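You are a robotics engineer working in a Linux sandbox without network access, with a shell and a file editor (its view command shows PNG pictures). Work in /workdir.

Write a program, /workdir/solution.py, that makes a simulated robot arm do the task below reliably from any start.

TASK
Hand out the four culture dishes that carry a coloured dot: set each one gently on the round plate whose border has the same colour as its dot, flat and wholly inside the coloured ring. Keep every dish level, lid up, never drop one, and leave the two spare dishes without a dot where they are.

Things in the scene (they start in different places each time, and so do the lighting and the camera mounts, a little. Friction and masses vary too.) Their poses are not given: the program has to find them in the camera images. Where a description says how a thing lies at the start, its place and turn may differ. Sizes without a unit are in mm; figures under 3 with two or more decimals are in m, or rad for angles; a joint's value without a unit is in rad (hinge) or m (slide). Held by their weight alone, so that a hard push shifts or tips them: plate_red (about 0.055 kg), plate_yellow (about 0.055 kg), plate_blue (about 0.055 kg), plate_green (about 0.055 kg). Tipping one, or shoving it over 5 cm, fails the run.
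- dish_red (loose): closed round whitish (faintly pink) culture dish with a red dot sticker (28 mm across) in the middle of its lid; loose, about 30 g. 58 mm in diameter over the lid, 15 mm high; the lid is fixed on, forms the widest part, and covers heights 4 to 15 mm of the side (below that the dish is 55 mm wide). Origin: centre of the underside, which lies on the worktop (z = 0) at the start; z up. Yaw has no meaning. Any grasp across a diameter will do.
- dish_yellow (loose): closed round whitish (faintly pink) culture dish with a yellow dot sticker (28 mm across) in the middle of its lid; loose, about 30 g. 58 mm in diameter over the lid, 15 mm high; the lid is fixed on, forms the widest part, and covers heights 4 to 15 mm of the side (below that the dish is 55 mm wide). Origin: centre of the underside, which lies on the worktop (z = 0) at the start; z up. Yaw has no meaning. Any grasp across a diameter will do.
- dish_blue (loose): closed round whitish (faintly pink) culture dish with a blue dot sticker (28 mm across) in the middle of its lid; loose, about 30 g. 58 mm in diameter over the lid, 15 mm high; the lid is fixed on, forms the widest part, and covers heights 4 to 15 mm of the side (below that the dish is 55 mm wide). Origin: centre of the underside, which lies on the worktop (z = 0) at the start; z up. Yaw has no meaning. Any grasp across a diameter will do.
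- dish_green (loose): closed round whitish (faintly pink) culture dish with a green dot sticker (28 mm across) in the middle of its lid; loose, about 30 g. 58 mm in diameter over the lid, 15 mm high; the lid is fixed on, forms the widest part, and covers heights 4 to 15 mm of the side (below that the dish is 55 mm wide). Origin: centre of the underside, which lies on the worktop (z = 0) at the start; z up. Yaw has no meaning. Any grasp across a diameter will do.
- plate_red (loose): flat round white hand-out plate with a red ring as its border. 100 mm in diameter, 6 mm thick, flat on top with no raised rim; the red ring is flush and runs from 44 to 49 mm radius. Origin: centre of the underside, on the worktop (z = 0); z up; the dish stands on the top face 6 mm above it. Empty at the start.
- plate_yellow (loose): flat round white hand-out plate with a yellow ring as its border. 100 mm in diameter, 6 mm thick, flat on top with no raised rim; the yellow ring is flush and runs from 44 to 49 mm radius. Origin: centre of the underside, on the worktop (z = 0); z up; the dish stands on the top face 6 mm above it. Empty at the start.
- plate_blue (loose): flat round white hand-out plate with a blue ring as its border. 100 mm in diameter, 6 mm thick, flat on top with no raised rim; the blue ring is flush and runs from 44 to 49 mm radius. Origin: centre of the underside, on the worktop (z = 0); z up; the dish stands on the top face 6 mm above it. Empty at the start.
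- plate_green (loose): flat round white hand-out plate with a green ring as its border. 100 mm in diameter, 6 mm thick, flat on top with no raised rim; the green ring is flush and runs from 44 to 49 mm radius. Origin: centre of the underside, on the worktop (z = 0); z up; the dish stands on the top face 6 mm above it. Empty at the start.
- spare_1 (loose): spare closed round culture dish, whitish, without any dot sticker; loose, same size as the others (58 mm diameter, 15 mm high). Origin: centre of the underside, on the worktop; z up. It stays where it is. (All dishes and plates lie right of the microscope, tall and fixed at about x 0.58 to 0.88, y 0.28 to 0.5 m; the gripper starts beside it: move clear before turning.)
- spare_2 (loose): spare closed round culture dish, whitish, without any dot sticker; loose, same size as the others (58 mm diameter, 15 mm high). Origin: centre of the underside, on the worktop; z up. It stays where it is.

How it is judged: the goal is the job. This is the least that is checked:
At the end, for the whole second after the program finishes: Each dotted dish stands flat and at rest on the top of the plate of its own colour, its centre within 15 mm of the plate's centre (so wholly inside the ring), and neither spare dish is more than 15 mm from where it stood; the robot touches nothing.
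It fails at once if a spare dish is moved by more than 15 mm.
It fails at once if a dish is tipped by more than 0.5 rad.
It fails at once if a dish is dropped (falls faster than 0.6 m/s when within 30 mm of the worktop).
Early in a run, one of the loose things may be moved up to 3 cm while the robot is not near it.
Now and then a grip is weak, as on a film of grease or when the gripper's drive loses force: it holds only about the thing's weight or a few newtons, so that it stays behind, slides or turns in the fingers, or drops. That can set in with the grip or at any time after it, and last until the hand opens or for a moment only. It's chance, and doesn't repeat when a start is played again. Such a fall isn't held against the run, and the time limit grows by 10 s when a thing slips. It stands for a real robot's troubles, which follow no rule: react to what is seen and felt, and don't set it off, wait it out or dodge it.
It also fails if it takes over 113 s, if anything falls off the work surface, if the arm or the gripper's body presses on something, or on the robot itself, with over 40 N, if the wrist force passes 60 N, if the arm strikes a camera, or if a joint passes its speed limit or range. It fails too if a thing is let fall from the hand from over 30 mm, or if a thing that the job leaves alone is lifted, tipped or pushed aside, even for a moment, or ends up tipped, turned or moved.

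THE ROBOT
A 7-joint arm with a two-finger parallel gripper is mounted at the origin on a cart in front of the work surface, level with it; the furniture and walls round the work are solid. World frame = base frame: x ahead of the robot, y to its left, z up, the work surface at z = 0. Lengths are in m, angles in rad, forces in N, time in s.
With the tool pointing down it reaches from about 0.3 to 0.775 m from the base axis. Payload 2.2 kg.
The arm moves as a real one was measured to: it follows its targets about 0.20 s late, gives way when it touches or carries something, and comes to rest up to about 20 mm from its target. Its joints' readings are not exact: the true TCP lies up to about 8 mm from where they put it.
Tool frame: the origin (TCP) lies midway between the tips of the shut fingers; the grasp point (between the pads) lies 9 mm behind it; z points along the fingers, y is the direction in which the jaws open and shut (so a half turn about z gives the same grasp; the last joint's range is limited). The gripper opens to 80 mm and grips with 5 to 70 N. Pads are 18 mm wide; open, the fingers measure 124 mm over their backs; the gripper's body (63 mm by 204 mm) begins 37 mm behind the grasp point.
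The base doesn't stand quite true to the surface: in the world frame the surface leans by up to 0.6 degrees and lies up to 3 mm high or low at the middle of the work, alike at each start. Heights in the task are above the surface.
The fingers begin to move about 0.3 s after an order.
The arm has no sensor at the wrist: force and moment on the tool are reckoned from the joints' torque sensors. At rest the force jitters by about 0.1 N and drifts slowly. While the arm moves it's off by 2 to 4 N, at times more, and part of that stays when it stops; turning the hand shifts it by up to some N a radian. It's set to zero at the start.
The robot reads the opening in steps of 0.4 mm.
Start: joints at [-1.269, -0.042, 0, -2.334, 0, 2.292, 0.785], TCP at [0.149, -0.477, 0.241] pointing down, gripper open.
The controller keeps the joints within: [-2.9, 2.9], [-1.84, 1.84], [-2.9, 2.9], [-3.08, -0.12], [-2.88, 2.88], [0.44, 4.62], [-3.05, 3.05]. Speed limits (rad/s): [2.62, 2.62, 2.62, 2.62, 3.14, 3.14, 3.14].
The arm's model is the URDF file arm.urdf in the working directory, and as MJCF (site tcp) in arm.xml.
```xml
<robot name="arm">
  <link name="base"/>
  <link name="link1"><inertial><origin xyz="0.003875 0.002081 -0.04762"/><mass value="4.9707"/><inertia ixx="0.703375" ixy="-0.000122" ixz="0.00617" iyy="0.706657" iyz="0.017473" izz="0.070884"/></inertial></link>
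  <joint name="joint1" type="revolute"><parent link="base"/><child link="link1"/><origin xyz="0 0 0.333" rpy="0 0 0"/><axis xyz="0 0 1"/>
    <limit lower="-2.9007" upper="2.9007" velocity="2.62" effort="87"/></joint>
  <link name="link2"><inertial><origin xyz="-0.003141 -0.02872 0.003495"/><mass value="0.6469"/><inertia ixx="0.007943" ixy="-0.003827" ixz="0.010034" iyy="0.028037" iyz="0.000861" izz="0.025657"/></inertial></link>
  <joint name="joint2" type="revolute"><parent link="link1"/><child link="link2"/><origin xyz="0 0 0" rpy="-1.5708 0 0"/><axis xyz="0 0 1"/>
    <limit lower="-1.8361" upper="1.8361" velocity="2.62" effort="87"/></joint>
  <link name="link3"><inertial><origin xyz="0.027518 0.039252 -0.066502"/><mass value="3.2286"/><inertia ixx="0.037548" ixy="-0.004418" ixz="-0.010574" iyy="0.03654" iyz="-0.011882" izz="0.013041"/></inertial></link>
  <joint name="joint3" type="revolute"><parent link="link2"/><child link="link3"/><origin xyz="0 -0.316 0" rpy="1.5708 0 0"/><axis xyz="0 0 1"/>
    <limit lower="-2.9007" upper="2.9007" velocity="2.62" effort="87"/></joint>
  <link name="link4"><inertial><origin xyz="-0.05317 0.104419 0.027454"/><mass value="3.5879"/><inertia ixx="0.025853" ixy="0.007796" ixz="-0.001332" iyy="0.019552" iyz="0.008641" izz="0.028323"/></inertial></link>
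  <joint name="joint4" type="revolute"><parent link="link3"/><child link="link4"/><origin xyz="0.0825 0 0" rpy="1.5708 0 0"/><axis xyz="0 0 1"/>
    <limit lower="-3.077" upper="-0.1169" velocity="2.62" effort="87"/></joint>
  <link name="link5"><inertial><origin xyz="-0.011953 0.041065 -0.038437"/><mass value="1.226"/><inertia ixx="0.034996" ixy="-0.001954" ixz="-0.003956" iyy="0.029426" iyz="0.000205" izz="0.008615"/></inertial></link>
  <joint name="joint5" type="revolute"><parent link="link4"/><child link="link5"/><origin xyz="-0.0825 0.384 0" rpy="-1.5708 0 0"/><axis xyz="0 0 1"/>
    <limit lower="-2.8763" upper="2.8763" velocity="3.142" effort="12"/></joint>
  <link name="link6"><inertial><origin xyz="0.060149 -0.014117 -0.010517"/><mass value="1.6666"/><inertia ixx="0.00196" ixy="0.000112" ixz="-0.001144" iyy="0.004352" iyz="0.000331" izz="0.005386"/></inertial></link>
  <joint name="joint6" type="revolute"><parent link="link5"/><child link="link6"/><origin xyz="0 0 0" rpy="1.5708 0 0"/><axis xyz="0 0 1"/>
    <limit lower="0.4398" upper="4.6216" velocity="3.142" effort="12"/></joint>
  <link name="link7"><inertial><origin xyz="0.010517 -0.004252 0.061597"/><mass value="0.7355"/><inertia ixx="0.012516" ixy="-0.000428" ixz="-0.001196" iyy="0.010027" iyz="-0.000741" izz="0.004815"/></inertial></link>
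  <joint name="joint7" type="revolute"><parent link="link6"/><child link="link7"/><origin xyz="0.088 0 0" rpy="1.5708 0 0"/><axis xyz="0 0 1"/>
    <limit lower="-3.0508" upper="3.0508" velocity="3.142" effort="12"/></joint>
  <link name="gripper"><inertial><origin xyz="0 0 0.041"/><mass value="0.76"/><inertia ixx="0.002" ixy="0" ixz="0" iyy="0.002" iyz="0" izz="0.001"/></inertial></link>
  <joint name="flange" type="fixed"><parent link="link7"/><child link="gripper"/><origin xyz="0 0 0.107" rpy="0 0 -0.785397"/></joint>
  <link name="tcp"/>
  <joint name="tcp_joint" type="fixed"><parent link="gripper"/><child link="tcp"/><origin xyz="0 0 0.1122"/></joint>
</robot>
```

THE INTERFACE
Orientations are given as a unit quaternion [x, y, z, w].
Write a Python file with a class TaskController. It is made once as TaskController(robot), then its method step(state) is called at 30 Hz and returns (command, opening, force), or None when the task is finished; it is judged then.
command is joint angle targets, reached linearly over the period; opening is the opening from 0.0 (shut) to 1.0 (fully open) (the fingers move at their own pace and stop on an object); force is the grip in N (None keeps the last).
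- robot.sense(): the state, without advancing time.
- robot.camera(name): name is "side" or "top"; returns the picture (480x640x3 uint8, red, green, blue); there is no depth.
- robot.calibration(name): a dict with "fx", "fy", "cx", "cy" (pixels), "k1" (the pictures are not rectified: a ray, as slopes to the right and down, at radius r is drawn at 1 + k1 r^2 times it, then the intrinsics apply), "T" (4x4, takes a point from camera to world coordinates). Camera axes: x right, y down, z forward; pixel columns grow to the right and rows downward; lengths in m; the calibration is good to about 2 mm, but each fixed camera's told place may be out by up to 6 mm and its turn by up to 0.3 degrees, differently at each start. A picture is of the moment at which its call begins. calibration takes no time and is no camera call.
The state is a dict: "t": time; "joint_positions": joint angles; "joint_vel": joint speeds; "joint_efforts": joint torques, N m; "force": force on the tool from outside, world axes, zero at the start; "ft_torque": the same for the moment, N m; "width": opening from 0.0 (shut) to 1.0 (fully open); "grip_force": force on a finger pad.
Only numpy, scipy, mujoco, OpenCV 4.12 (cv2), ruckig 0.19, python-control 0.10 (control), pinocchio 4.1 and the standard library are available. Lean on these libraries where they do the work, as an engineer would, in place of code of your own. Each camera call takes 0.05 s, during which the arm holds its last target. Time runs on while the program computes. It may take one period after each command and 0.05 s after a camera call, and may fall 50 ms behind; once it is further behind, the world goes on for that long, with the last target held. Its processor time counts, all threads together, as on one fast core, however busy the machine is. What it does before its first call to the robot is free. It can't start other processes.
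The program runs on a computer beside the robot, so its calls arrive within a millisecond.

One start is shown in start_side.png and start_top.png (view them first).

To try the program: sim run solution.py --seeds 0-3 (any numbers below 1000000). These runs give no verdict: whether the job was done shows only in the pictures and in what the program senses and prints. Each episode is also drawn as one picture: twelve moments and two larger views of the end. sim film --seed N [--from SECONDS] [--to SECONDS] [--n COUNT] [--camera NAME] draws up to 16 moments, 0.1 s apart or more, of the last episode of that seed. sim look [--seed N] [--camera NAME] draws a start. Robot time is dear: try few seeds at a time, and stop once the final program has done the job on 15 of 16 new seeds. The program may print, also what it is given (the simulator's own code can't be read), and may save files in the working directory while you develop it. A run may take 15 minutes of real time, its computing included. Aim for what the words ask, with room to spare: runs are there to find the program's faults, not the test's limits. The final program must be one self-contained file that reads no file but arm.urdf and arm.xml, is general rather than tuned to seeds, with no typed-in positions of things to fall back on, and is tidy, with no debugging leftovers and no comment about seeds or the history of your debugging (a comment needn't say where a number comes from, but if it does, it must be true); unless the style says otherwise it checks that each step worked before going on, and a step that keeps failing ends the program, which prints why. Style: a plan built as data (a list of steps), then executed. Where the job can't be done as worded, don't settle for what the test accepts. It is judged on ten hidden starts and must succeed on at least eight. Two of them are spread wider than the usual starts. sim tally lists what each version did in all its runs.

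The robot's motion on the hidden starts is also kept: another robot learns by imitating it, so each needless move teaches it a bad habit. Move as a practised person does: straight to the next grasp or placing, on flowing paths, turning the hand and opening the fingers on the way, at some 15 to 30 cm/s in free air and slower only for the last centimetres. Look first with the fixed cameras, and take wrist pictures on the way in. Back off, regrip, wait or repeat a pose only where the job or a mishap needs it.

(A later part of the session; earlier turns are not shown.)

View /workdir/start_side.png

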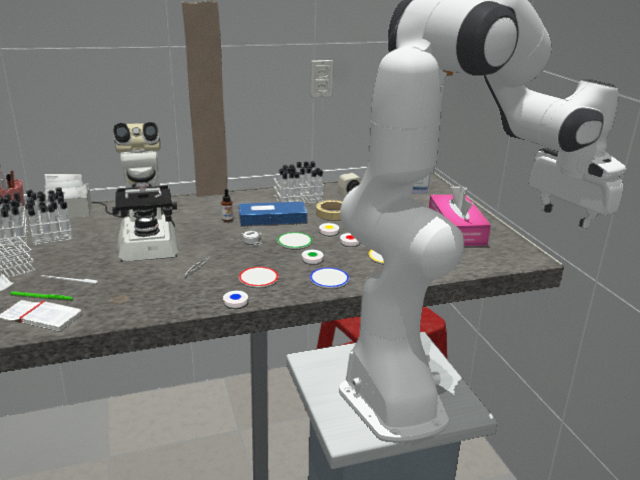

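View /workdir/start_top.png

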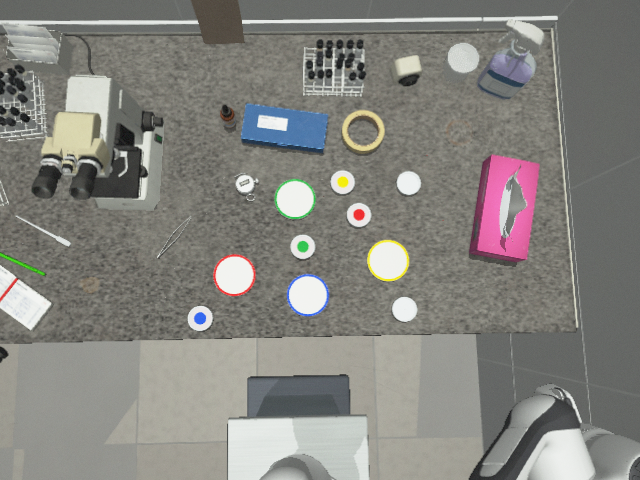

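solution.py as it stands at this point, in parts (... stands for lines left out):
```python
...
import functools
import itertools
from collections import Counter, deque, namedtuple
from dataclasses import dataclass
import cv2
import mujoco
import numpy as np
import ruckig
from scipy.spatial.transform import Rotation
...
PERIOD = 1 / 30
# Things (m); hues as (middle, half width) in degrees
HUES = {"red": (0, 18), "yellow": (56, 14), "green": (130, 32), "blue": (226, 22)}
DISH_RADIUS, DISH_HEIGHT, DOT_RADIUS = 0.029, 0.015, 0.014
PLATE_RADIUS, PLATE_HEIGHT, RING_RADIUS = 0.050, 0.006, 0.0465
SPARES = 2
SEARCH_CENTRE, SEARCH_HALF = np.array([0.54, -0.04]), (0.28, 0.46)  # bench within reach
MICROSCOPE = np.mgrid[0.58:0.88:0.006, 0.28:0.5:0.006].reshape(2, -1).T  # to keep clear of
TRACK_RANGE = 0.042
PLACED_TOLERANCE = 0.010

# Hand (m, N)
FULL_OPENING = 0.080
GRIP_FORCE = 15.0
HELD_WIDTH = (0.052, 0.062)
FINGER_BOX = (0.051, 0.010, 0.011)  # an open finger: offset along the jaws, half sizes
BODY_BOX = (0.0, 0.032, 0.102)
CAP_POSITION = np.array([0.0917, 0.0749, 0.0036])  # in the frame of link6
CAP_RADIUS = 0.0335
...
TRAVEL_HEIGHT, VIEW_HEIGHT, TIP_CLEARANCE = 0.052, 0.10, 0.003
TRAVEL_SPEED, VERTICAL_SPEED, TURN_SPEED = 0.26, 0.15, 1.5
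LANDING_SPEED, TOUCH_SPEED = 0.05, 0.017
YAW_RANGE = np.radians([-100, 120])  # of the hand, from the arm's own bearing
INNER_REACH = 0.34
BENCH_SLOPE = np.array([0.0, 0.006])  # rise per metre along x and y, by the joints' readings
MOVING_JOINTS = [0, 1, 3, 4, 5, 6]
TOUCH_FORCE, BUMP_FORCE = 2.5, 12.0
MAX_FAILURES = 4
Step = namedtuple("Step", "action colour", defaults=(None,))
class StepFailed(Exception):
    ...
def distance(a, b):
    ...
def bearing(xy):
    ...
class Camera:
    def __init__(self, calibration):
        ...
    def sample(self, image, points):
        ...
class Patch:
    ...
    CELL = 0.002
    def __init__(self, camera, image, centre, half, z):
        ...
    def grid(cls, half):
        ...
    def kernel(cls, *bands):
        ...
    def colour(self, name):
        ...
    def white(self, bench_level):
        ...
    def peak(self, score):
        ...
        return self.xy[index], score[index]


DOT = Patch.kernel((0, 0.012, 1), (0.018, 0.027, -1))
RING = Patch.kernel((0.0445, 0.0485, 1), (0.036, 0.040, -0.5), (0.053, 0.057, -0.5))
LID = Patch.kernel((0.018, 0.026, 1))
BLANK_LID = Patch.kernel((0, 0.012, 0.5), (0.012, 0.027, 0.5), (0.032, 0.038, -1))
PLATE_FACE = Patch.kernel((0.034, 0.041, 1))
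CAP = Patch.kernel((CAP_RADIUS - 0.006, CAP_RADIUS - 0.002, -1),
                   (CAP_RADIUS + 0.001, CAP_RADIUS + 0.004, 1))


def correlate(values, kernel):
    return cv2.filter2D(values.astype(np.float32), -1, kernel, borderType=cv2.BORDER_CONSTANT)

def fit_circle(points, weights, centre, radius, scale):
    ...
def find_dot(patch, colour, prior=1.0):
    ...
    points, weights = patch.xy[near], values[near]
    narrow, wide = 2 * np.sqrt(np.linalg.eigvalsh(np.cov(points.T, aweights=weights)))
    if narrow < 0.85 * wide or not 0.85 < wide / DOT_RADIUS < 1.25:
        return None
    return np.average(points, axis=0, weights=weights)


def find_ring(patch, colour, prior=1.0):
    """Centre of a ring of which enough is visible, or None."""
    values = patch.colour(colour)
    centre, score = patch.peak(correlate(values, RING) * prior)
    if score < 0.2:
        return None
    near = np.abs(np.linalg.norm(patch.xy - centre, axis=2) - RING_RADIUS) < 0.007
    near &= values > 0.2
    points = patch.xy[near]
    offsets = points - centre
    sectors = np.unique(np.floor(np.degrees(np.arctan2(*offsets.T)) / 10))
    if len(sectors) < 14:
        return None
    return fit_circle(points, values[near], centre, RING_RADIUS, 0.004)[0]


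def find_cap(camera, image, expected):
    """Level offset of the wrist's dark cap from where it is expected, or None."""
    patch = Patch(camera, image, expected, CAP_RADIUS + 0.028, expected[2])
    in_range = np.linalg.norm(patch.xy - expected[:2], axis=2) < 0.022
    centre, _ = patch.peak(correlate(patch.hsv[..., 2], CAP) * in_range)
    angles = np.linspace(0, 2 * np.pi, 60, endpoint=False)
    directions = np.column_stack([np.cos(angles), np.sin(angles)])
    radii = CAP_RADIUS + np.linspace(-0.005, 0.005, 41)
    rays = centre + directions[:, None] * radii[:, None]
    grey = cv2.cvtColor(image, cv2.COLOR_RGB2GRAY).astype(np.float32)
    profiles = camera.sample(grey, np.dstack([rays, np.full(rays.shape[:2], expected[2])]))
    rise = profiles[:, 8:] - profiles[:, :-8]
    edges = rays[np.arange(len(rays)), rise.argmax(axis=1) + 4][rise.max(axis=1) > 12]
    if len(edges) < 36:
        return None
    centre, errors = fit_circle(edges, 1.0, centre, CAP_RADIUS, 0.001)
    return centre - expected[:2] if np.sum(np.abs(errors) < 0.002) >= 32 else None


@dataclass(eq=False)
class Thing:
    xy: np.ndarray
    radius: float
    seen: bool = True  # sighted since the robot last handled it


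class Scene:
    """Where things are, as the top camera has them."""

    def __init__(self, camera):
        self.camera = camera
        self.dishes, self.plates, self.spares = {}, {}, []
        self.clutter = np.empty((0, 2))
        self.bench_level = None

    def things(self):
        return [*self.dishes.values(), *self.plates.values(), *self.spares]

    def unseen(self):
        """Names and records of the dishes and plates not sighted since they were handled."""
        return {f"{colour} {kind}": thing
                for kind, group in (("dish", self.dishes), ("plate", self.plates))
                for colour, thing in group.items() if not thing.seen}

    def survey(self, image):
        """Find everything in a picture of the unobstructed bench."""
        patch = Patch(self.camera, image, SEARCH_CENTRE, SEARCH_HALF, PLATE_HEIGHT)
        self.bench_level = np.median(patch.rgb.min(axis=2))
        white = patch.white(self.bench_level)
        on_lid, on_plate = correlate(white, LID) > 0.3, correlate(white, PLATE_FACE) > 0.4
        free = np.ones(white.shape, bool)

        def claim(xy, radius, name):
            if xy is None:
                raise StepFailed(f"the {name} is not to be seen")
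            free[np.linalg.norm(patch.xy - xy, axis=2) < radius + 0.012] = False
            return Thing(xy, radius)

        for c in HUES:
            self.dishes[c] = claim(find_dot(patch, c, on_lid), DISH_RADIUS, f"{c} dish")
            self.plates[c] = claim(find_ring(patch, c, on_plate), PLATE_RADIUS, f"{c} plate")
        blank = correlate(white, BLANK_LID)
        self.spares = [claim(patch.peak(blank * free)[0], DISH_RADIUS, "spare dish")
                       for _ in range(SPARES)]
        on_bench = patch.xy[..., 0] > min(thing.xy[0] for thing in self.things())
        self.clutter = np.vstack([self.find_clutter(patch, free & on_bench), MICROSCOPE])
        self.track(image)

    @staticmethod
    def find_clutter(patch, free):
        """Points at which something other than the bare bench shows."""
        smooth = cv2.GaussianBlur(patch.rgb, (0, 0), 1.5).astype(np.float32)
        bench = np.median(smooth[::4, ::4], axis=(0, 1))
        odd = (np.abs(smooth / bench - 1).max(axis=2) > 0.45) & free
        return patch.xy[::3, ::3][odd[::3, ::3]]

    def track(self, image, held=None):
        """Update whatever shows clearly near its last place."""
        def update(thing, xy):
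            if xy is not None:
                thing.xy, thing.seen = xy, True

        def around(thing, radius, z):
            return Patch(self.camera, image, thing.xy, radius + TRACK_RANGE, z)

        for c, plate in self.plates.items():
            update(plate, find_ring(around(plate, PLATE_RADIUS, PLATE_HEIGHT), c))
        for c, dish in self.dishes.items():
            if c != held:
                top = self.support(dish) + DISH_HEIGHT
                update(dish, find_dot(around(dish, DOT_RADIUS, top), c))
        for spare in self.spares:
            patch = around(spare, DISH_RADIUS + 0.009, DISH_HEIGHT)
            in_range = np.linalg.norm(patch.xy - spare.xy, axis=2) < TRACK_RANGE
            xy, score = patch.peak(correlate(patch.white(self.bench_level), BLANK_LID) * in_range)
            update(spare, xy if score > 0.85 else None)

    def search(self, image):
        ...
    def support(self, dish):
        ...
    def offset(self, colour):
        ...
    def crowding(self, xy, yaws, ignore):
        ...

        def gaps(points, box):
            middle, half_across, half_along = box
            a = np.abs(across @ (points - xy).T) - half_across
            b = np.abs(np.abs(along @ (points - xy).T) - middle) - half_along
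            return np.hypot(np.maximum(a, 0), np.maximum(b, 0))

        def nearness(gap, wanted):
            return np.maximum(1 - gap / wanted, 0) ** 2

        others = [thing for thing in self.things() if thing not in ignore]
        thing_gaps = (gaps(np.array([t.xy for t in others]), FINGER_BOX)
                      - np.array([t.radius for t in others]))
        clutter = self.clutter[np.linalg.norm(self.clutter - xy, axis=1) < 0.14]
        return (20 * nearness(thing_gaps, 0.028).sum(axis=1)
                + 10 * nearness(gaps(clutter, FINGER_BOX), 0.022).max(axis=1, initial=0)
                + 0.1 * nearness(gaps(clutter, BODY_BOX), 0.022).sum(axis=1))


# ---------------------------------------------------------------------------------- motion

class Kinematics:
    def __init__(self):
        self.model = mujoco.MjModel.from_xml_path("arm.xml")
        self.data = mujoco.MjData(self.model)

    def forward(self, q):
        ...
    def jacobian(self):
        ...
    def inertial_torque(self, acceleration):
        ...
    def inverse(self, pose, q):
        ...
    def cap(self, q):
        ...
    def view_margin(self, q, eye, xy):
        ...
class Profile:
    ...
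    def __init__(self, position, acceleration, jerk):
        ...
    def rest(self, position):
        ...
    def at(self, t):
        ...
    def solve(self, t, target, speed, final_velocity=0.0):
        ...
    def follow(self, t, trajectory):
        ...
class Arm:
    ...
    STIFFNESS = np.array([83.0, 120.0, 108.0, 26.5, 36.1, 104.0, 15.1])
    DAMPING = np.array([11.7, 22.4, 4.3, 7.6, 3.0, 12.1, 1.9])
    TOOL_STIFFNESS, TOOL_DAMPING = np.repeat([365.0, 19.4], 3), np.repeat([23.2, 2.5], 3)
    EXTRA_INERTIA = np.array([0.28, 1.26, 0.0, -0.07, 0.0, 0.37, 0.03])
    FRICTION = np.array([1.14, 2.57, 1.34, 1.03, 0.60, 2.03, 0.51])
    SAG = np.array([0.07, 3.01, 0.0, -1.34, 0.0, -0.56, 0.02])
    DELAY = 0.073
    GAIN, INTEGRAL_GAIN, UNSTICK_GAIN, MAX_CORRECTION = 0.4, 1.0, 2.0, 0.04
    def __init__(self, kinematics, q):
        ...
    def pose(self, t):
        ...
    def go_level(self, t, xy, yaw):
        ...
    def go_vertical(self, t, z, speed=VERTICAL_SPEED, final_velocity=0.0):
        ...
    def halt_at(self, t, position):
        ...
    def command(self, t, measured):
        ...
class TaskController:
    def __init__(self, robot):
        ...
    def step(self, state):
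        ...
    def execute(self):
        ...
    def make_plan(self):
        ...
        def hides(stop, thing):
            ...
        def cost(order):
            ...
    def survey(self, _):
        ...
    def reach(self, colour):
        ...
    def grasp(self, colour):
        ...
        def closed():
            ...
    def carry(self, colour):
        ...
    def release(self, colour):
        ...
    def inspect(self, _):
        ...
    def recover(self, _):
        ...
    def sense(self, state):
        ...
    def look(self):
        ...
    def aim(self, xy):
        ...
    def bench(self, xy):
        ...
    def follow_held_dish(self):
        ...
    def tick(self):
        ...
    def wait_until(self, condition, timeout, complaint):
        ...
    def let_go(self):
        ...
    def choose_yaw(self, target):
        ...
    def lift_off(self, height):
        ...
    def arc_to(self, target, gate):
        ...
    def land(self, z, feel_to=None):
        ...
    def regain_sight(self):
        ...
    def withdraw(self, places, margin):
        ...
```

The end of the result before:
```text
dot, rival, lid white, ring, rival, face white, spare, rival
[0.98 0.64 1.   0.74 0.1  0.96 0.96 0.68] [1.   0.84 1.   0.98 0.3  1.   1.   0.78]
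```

```bash
cd /workdir; python -c "
import cv2,numpy as np,glob
I=[cv2.imread(f)[130:345,150:560] for f in sorted(glob.glob('looks/*.png'))[:32]]
cv2.imwrite('m.png',np.vstack([np.hstack(I[i:i+4]) for i in range(0,32,4)]))"
```

View /workdir/m.png

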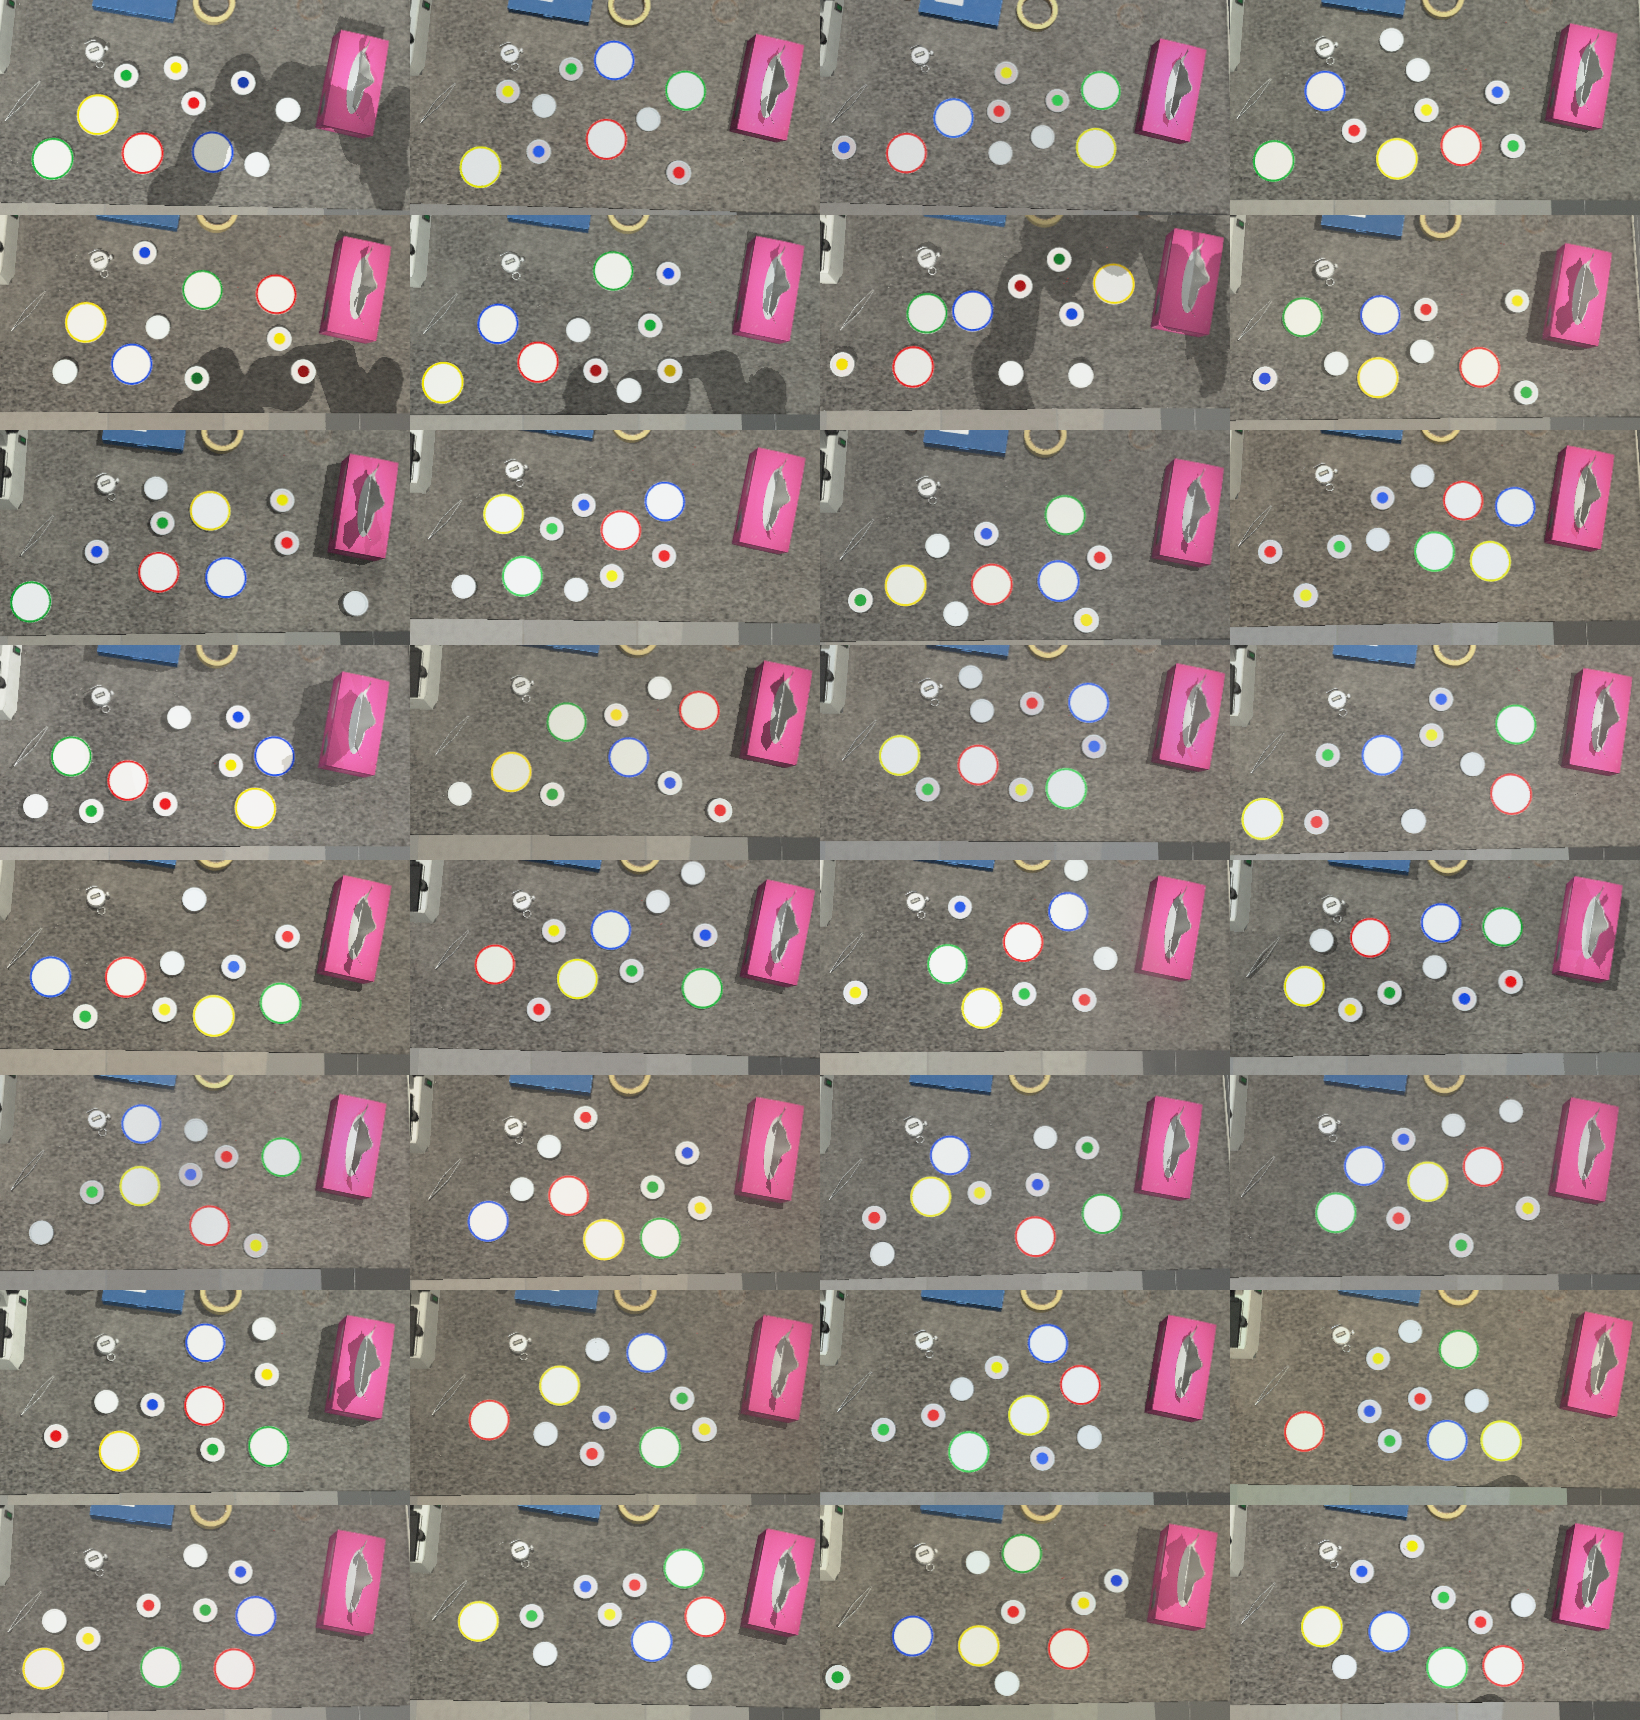

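```bash
cd /workdir; python - <<'E'
s=open('solution.py').read()
def rep(a,b):
    global s
    assert a in s,a
    s=s.replace(a,b)
rep("PLATE_FACE = Patch.kernel((0.034, 0.041, 1))\n","")
rep("        on_lid, on_plate = correlate(white, LID) > 0.3, correlate(white, PLATE_FACE) > 0.4\n","        on_lid = correlate(white, LID) > 0.3\n")
rep("find_ring(patch, c, on_plate)","find_ring(patch, c)")
rep("def find_ring(patch, colour, prior=1.0):","def find_ring(patch, colour):")
rep("correlate(values, RING) * prior","correlate(values, RING)")
rep("        self.clutter = np.empty((0, 2))\n","        self.clutter = self.bulky = None  # points on other objects, and on the large ones\n")
rep("        self.clutter = np.vstack([self.find_clutter(patch, free & on_bench), MICROSCOPE])\n","        self.map_clutter(patch, free & on_bench)\n")
a=s.index("    @staticmethod\n    def find_clutter"); b=s.index("    def track(")
s=s[:a]+'''    def map_clutter(self, patch, free):
        """Mark what is brighter or more colourful than the bench; shadows are neither."""
        smooth = cv2.GaussianBlur(patch.rgb, (0, 0), 1.5) + 1.0
        ratio = smooth / np.median(smooth[::4, ::4], axis=(0, 1))
        odd = free & (ratio.max(axis=2) > 1.45 * np.minimum(ratio.min(axis=2), 1))
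        _, labels, stats, _ = cv2.connectedComponentsWithStats(odd.astype(np.uint8))
        large = odd & (stats[labels, cv2.CC_STAT_AREA] * Patch.CELL ** 2 > BULKY_AREA)
        self.clutter, self.bulky = (np.vstack([patch.xy[::2, ::2][mask[::2, ::2]], MICROSCOPE])
                                    for mask in (odd, large))

'''+s[b:]
rep("TRACK_RANGE = 0.042\n","BULKY_AREA = 0.003  # objects larger than this may be tall enough to meet the gripper's body\nTRACK_RANGE = 0.042\n")
a=s.index("        def nearness(gap, wanted)"); b=s.index("# ---------------------------------------------------------------------------------- motion")
s=s[:a]+'''        def nearby(points):
            return points[np.linalg.norm(points - xy, axis=1) < 0.14]

        def cost(gap):
            return 20 * np.maximum(1 - gap.min(axis=1, initial=1) / 0.028, 0) ** 2

        others = [thing for thing in self.things() if thing not in ignore]
        return (cost(gaps(np.array([t.xy for t in others]), FINGER_BOX)
                     - np.array([t.radius for t in others]))
                + 0.5 * cost(gaps(nearby(self.clutter), FINGER_BOX))
                + cost(gaps(nearby(self.bulky), BODY_BOX)))


'''+s[b:]
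open('solution.py','w').write(s)
E
cat > clear.py <<'E'
import pickle,glob,cv2,numpy as np, solution as S
cal=pickle.load(open(sorted(glob.glob('data/p1_*'))[-1],'rb'))[0]; cam=S.Camera(cal['top']); R=[];out=[]
for f in sorted(glob.glob('looks/*.png')):
    im=cv2.imread(f)[...,::-1].copy(); s=S.Scene(cam); s.survey(im)
    p=S.Patch(cam,im,S.SEARCH_CENTRE,S.SEARCH_HALF,.006); v=p.rgb[...,::-1].copy(); o=p.xy[0,0]; px=lambda xy:np.round((np.asarray(xy)-o)/.002)[...,::-1].astype(np.int32); worst=1
    for pts,c in((s.clutter,(0,255,255)),(s.bulky,(255,255,0))):
        for u in px(pts):
            if 0<=u[0]<v.shape[1] and 0<=u[1]<v.shape[0]: v[u[1],u[0]]=c
    for t in [*s.dishes.values(),*s.plates.values()]:
        ig=[t]+(list(s.plates.values()) if t.radius>.04 else []); Y=S.bearing(t.xy)+np.linspace(*S.YAW_RANGE,89); y=Y[np.argmin(s.crowding(t.xy,Y,ig)+.5*abs(Y+1.2))]
        A=np.array([np.cos(y),np.sin(y)]);B=np.array([np.sin(y),-np.cos(y)])
        g=lambda P,b:np.hypot(np.maximum(abs((P-t.xy)@A)-b[1],0),np.maximum(abs(abs((P-t.xy)@B)-b[0])-b[2],0))
        r=[min(g(k.xy,S.FINGER_BOX)-k.radius for k in s.things() if k not in ig),g(s.clutter,S.FINGER_BOX).min(),g(s.bulky,S.BODY_BOX).min()]; R.append(r); worst=min(worst,*r)
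        for m in(-1,1): cv2.polylines(v,[px([t.xy+B*(m*.051+b*.011)+A*a*.01 for a,b in((1,1),(1,-1),(-1,-1),(-1,1))])],True,(0,0,255))
    out.append((worst if f[6:9] not in('106','203','205') else 0,v[::-1,::-1]))
print((np.sort(R,0)[:6]*1e3).round()); out=[v for _,v in sorted(out,key=lambda a:a[0])]
cv2.imwrite('m.png',np.vstack([np.hstack(out[i:i+3]) for i in(0,3,6)]))
E
python clear.py
```

View /workdir/m.png

```text
[[14. 18. 16.]
 [22. 23. 18.]
 [22. 23. 19.]
 [23. 27. 23.]
 [23. 27. 24.]
 [24. 27. 25.]]
```

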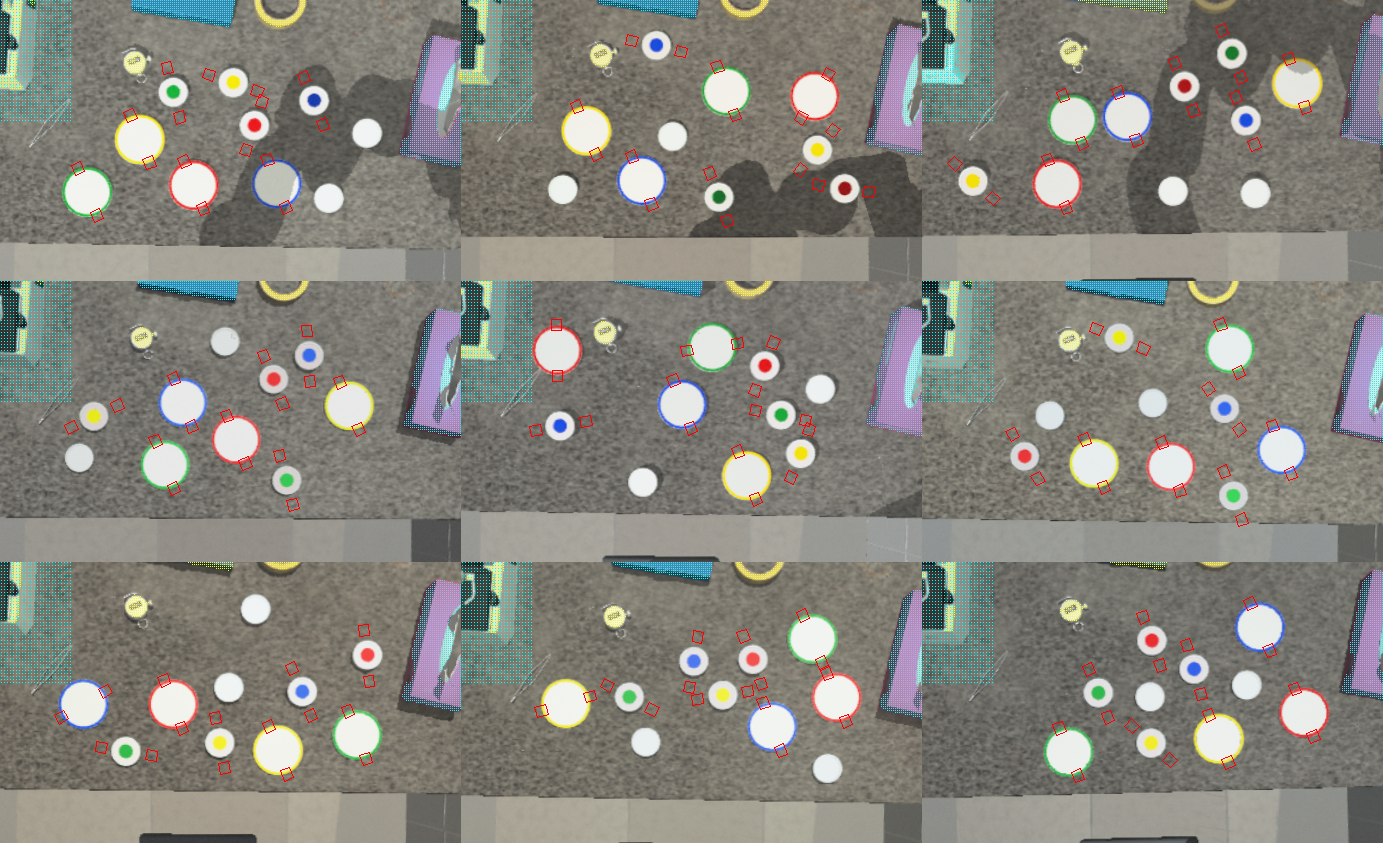

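```bash
cd /workdir; python - <<'E'
import pickle,glob,cv2,numpy as np, solution as S
cal=pickle.load(open(sorted(glob.glob('data/p1_*'))[-1],'rb'))[0]; cam=S.Camera(cal['top']); R=[]
for f in sorted(glob.glob('looks/2*.png')):
    s=S.Scene(cam); s.survey(cv2.imread(f)[...,::-1].copy()); P=np.array([t.xy for t in s.things()[:8]])
    R.append((f[6:9],np.linalg.norm(P-[.66,.33],axis=1).min(),-np.linalg.norm(P,axis=1).max(),np.linalg.norm(P,axis=1).min(),P[:,1].min(),-P[:,1].max()))
for k in range(1,6): print([(r[0],round(float(r[k]),3)) for r in sorted(R,key=lambda r:r[k])[:3]])
E
```

```text
[('258', 0.104), ('215', 0.145), ('210', 0.146)]
[('253', -0.745), ('205', -0.74), ('240', -0.736)]
[('238', 0.412), ('247', 0.423), ('236', 0.423)]
[('237', -0.391), ('212', -0.359), ('251', -0.354)]
[('256', -0.334), ('229', -0.326), ('205', -0.317)]
```

```bash
cd /workdir; for s in 258 253 205 237 256 215; do sim run solution.py --seeds $s; done
```

```text
seed 258: ran (25.69 s, 0.12 s of it while the program computed)
  peaks (forces smoothed over 0.04 s; joint_speed as a share of its limit): {'wrist_N': 6.92, 'joint_speed': 0.48}
  printed:
    24.4 s: done; dishes seen off their plates' centres by red 2.9 mm, yellow 1.7 mm, green 3.2 mm, blue 1.9 mm
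seed 258 drawn, picture: /workdir/pics/film_27_258.png
1 run
seed 253: ran (27.25 s, 0.13 s of it while the program computed)
  peaks (forces smoothed over 0.04 s; joint_speed as a share of its limit): {'wrist_N': 6.72, 'joint_speed': 0.47}
  printed:
    25.9 s: done; dishes seen off their plates' centres by red 3.8 mm, yellow 2.1 mm, green 1.0 mm, blue 2.0 mm
seed 253 drawn, picture: /workdir/pics/film_28_253.png
1 run
seed 205: ran (28.34 s, 0.12 s of it while the program computed)
  peaks (forces smoothed over 0.04 s; joint_speed as a share of its limit): {'wrist_N': 6.17, 'joint_speed': 0.34}
  printed:
    27.0 s: done; dishes seen off their plates' centres by red 0.8 mm, yellow 1.7 mm, green 2.2 mm, blue 0.6 mm
seed 205 drawn, picture: /workdir/pics/film_29_205.png
1 run
seed 237: ran (26.14 s, 0.14 s of it while the program computed)
  peaks (forces smoothed over 0.04 s; joint_speed as a share of its limit): {'wrist_N': 5.89, 'joint_speed': 0.36}
  printed:
    24.8 s: done; dishes seen off their plates' centres by red 0.6 mm, yellow 1.0 mm, green 2.5 mm, blue 0.9 mm
seed 237 drawn, picture: /workdir/pics/film_30_237.png
1 run
seed 256: ran (28.02 s, 0.12 s of it while the program computed)
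  peaks (forces smoothed over 0.04 s; joint_speed as a share of its limit): {'wrist_N': 4.99, 'joint_speed': 0.5}
  printed:
    26.7 s: done; dishes seen off their plates' centres by red 2.5 mm, yellow 2.8 mm, green 4.6 mm, blue 2.7 mm
seed 256 drawn, picture: /workdir/pics/film_31_256.png
1 run
seed 215: ran (27.19 s, 0.12 s of it while the program computed)
  peaks (forces smoothed over 0.04 s; joint_speed as a share of its limit): {'wrist_N': 6.03, 'joint_speed': 0.36}
  printed:
    25.9 s: done; dishes seen off their plates' centres by red 2.3 mm, yellow 1.2 mm, green 1.2 mm, blue 2.2 mm
seed 215 drawn, picture: /workdir/pics/film_32_215.png
1 run
```

```bash
cd /workdir; sim run solution.py --seeds 300-309 | grep -v drawn; sim tally; python - <<'E'
import cv2,numpy as np,glob
F=[sorted(glob.glob(f'pics/film_*_{s}.png'))[-1] for s in [258,253,205,237,256,215,*range(300,310)]]
I=[cv2.imread(f)[800:1010,130:530].copy() for f in F]
for i,f in zip(I,F): cv2.putText(i,f[-7:-4],(3,18),0,.6,(0,255,255),2)
cv2.imwrite('m.png',np.vstack([np.hstack(I[i:i+4]) for i in range(0,16,4)]))
E
```

View /workdir/m.png

View /workdir/pics/film_27_258.png

```text
seed 300: ran (24.29 s, 0.14 s of it while the program computed)
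  peaks (forces smoothed over 0.04 s; joint_speed as a share of its limit): {'wrist_N': 5.67, 'joint_speed': 0.38}
  printed:
    23.0 s: done; dishes seen off their plates' centres by red 2.8 mm, yellow 3.6 mm, green 1.0 mm, blue 1.3 mm
seed 301: ran (29.5 s, 0.13 s of it while the program computed)
  peaks (forces smoothed over 0.04 s; joint_speed as a share of its limit): {'wrist_N': 7.88, 'joint_speed': 0.48}
  printed:
    9.0 s: carry failed: the yellow dish slipped out of the fingers
    28.2 s: done; dishes seen off their plates' centres by red 4.5 mm, yellow 2.4 mm, green 2.0 mm, blue 3.3 mm
seed 302: ran (26.63 s, 0.13 s of it while the program computed)
  peaks (forces smoothed over 0.04 s; joint_speed as a share of its limit): {'wrist_N': 6.31, 'joint_speed': 0.56}
  printed:
    25.3 s: done; dishes seen off their plates' centres by red 1.8 mm, yellow 3.0 mm, green 2.4 mm, blue 0.5 mm
seed 303: ran (26.58 s, 0.13 s of it while the program computed)
  peaks (forces smoothed over 0.04 s; joint_speed as a share of its limit): {'wrist_N': 5.93, 'joint_speed': 0.58}
  printed:
    25.3 s: done; dishes seen off their plates' centres by red 3.7 mm, yellow 1.9 mm, green 2.8 mm, blue 2.5 mm
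seed 304: ran (25.96 s, 0.14 s of it while the program computed)
  peaks (forces smoothed over 0.04 s; joint_speed as a share of its limit): {'wrist_N': 6.63, 'joint_speed': 0.44}
  printed:
    24.7 s: done; dishes seen off their plates' centres by red 1.4 mm, yellow 0.5 mm, green 1.2 mm, blue 1.9 mm
seed 305: ran (26.74 s, 0.12 s of it while the program computed)
  peaks (forces smoothed over 0.04 s; joint_speed as a share of its limit): {'wrist_N': 8.47, 'joint_speed': 0.51}
  printed:
    25.4 s: done; dishes seen off their plates' centres by red 2.1 mm, yellow 1.6 mm, green 2.3 mm, blue 2.5 mm
seed 306: ran (29.13 s, 0.13 s of it while the program computed)
  peaks (forces smoothed over 0.04 s; joint_speed as a share of its limit): {'wrist_N': 5.63, 'joint_speed': 0.45}
  printed:
    4.0 s: carry failed: the yellow dish slipped out of the fingers
    27.8 s: done; dishes seen off their plates' centres by red 1.5 mm, yellow 1.7 mm, green 1.5 mm, blue 1.8 mm
seed 307: ran (26.47 s, 0.13 s of it while the program computed)
  peaks (forces smoothed over 0.04 s; joint_speed as a share of its limit): {'wrist_N': 5.5, 'joint_speed': 0.61}
  printed:
    25.2 s: done; dishes seen off their plates' centres by red 4.3 mm, yellow 3.3 mm, green 2.2 mm, blue 2.7 mm
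seed 308: ran (27.97 s, 0.14 s of it while the program computed)
  peaks (forces smoothed over 0.04 s; joint_speed as a share of its limit): {'wrist_N': 5.9, 'joint_speed': 0.23}
  printed:
    26.7 s: done; dishes seen off their plates' centres by red 4.3 mm, yellow 1.6 mm, green 1.4 mm, blue 1.0 mm
seed 309: ran (31.67 s, 0.13 s of it while the program computed)
  peaks (forces smoothed over 0.04 s; joint_speed as a share of its limit): {'wrist_N': 6.06, 'joint_speed': 0.41}
  printed:
    16.8 s: carry failed: the yellow dish slipped out of the fingers
    30.4 s: done; dishes seen off their plates' centres by red 2.1 mm, yellow 2.3 mm, green 3.0 mm, blue 4.7 mm
10 run
version 1, probe0.py: 3 runs, on seeds 0-2; peak wrist force 0 N, highest fall 0 mm, largest shift of a thing to be left alone 0 mm
version 2, probe1.py: 1 runs, on seeds 0; peak wrist force 1 N, highest fall 0 mm, largest shift of a thing to be left alone 0 mm
version 3, dev.py: 1 runs, on seeds 0; peak wrist force 12 N, highest fall 0 mm, largest shift of a thing to be left alone 0 mm
version 4, dev.py: 4 runs, on seeds 1-4; peak wrist force 9 N, highest fall 0 mm, largest shift of a thing to be left alone 0 mm
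version 5, dev.py: 6 runs, on seeds 5-10; peak wrist force 9 N, highest fall 0 mm, largest shift of a thing to be left alone 0 mm
version 6, dev1.py: 2 runs, on seeds 11-12; peak wrist force 16 N, highest fall 26 mm, largest shift of a thing to be left alone 0 mm
version 7, dev2.py: 1 runs, on seeds 13; peak wrist force 9 N, highest fall 0 mm, largest shift of a thing to be left alone 0 mm
version 8, solution.py: 8 runs, on seeds 100-107; peak wrist force 8 N, highest fall 0 mm, largest shift of a thing to be left alone 0 mm
version 9, solution.py as it stands: 16 runs, on seeds 205,215,237,253,256,258,300-309; peak wrist force 8 N, highest fall 0 mm, largest shift of a thing to be left alone 0 mm
```

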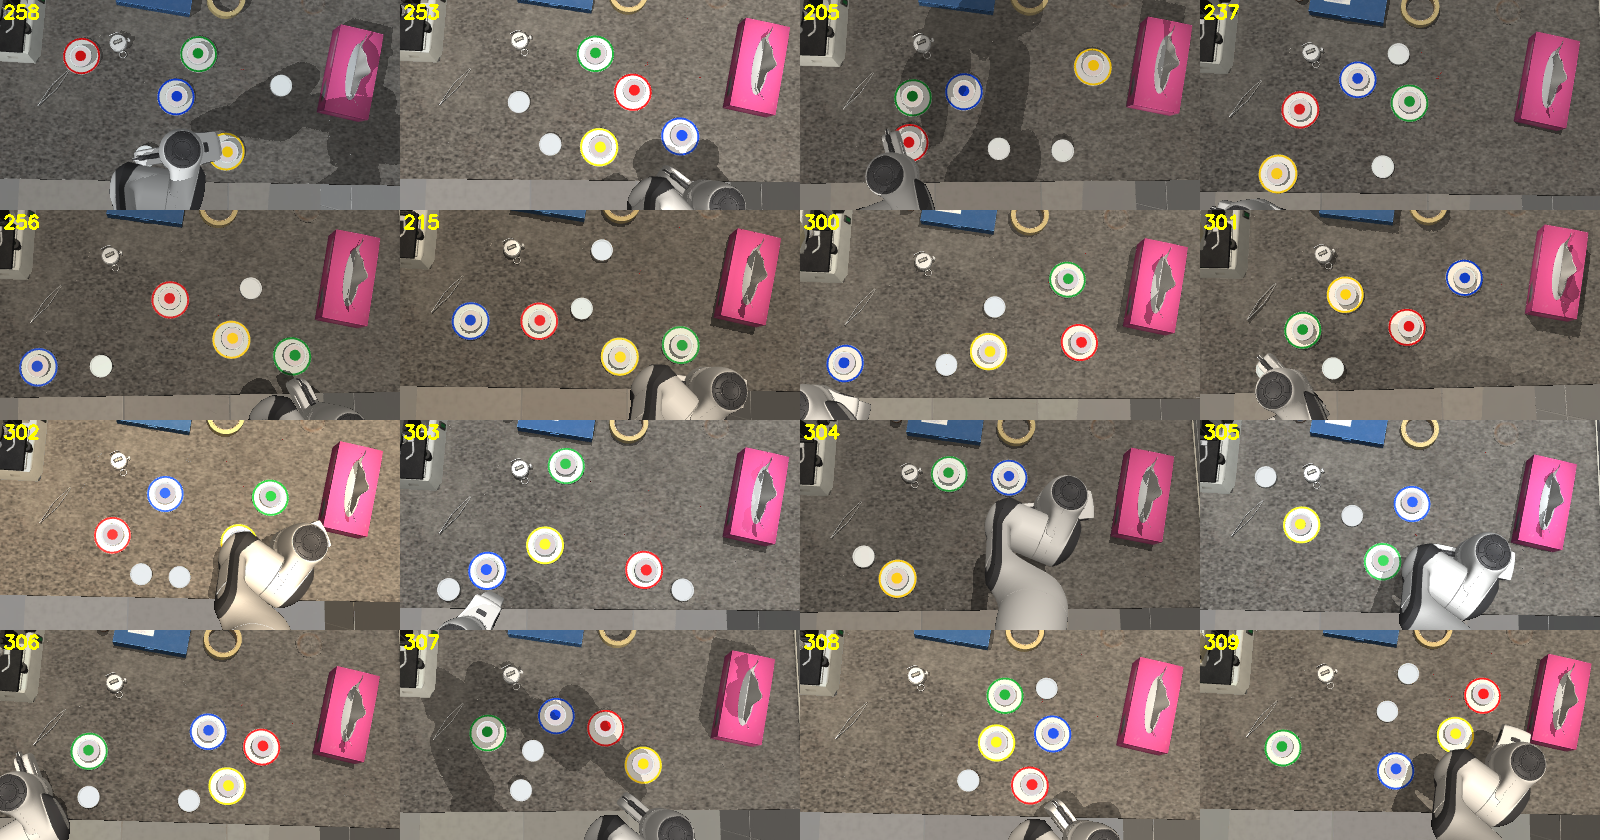

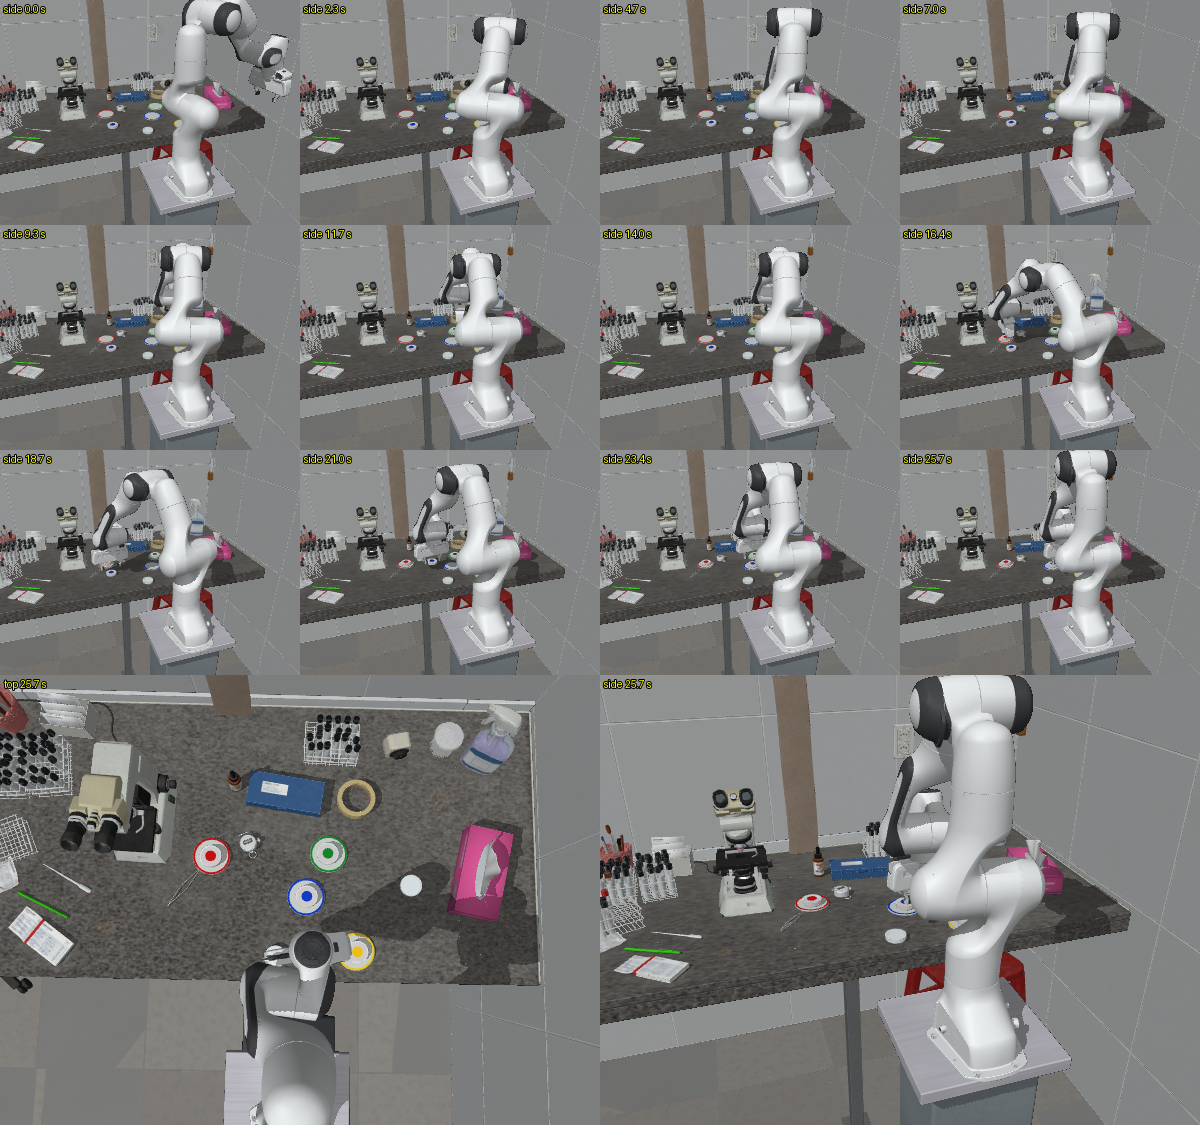

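```bash
cd /workdir; python - <<'E'
import re
s=open('solution.py').read()
print([n for n in set(re.findall(r'\b[A-Z][A-Z_]{3,}\b',s))|set(re.findall(r'def (\w+)',s)) if len(re.findall(r'\b'+n+r'\b',s))<2], len(s.splitlines()))
E
grep -n -i -E 'seed|debug|pickle|open\(' solution.py; sed -n 1,58p solution.py; mkdir -p dev && mv probe*.py an?.py ident*.py tune*.py cap.py tperc.py margins.py clear.py dev*.py logger.txt inject.txt m*.png looks data dev/; ls; sim tally | tail -1
```

```text
['INTER_LINEAR', 'BORDER_CONSTANT', 'CC_STAT_AREA'] 798
"""Hand out four colour-dotted culture dishes onto the plates of their colour.

The top camera locates the dishes and plates. It also locates the round cap on the robot's
wrist, which ties the picture to the arm whatever the errors of camera mount and joint
readings. Heights come from touch. The job is a list of steps, which is planned afresh from a
new picture whenever a step's check fails.
"""
import functools
import itertools
from collections import Counter, deque, namedtuple
from dataclasses import dataclass

import cv2
import mujoco
import numpy as np
import ruckig
from scipy.spatial.transform import Rotation

cv2.setNumThreads(1)

PERIOD = 1 / 30

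# Things (m); hues as (middle, half width) in degrees
HUES = {"red": (0, 18), "yellow": (56, 14), "green": (130, 32), "blue": (226, 22)}
DISH_RADIUS, DISH_HEIGHT, DOT_RADIUS = 0.029, 0.015, 0.014
PLATE_RADIUS, PLATE_HEIGHT, RING_RADIUS = 0.050, 0.006, 0.0465
SPARES = 2
SEARCH_CENTRE, SEARCH_HALF = np.array([0.54, -0.04]), (0.28, 0.46)  # bench within reach
MICROSCOPE = np.mgrid[0.58:0.88:0.006, 0.28:0.5:0.006].reshape(2, -1).T  # to keep clear of
BULKY_AREA = 0.003  # objects larger than this may be tall enough to meet the gripper's body
TRACK_RANGE = 0.042
PLACED_TOLERANCE = 0.010

# Hand (m, N)
FULL_OPENING = 0.080
GRIP_FORCE = 15.0
HELD_WIDTH = (0.052, 0.062)
FINGER_BOX = (0.051, 0.010, 0.011)  # an open finger: offset along the jaws, half sizes
BODY_BOX = (0.0, 0.032, 0.102)
CAP_POSITION = np.array([0.0917, 0.0749, 0.0036])  # in the frame of link6
CAP_RADIUS = 0.0335

# Motion (m, s, rad, N); heights are those of the fingertips above the bench
TRAVEL_HEIGHT, VIEW_HEIGHT, TIP_CLEARANCE = 0.052, 0.10, 0.003
TRAVEL_SPEED, VERTICAL_SPEED, TURN_SPEED = 0.26, 0.15, 1.5
LANDING_SPEED, TOUCH_SPEED = 0.05, 0.017
YAW_RANGE = np.radians([-100, 120])  # of the hand, from the arm's own bearing
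INNER_REACH = 0.34
BENCH_SLOPE = np.array([0.0, 0.006])  # rise per metre along x and y, by the joints' readings
MOVING_JOINTS = [0, 1, 3, 4, 5, 6]
TOUCH_FORCE, BUMP_FORCE = 2.5, 12.0
MAX_FAILURES = 4

Step = namedtuple("Step", "action colour", defaults=(None,))


class StepFailed(Exception):
    """A step's check did not pass."""
arm.urdf
arm.xml
dev
pics
solution.py
start_side.png
start_top.png
version 9, solution.py as it stands: 16 runs, on seeds 205,215,237,253,256,258,300-309; peak wrist force 8 N, highest fall 0 mm, largest shift of a thing to be left alone 0 mm
```

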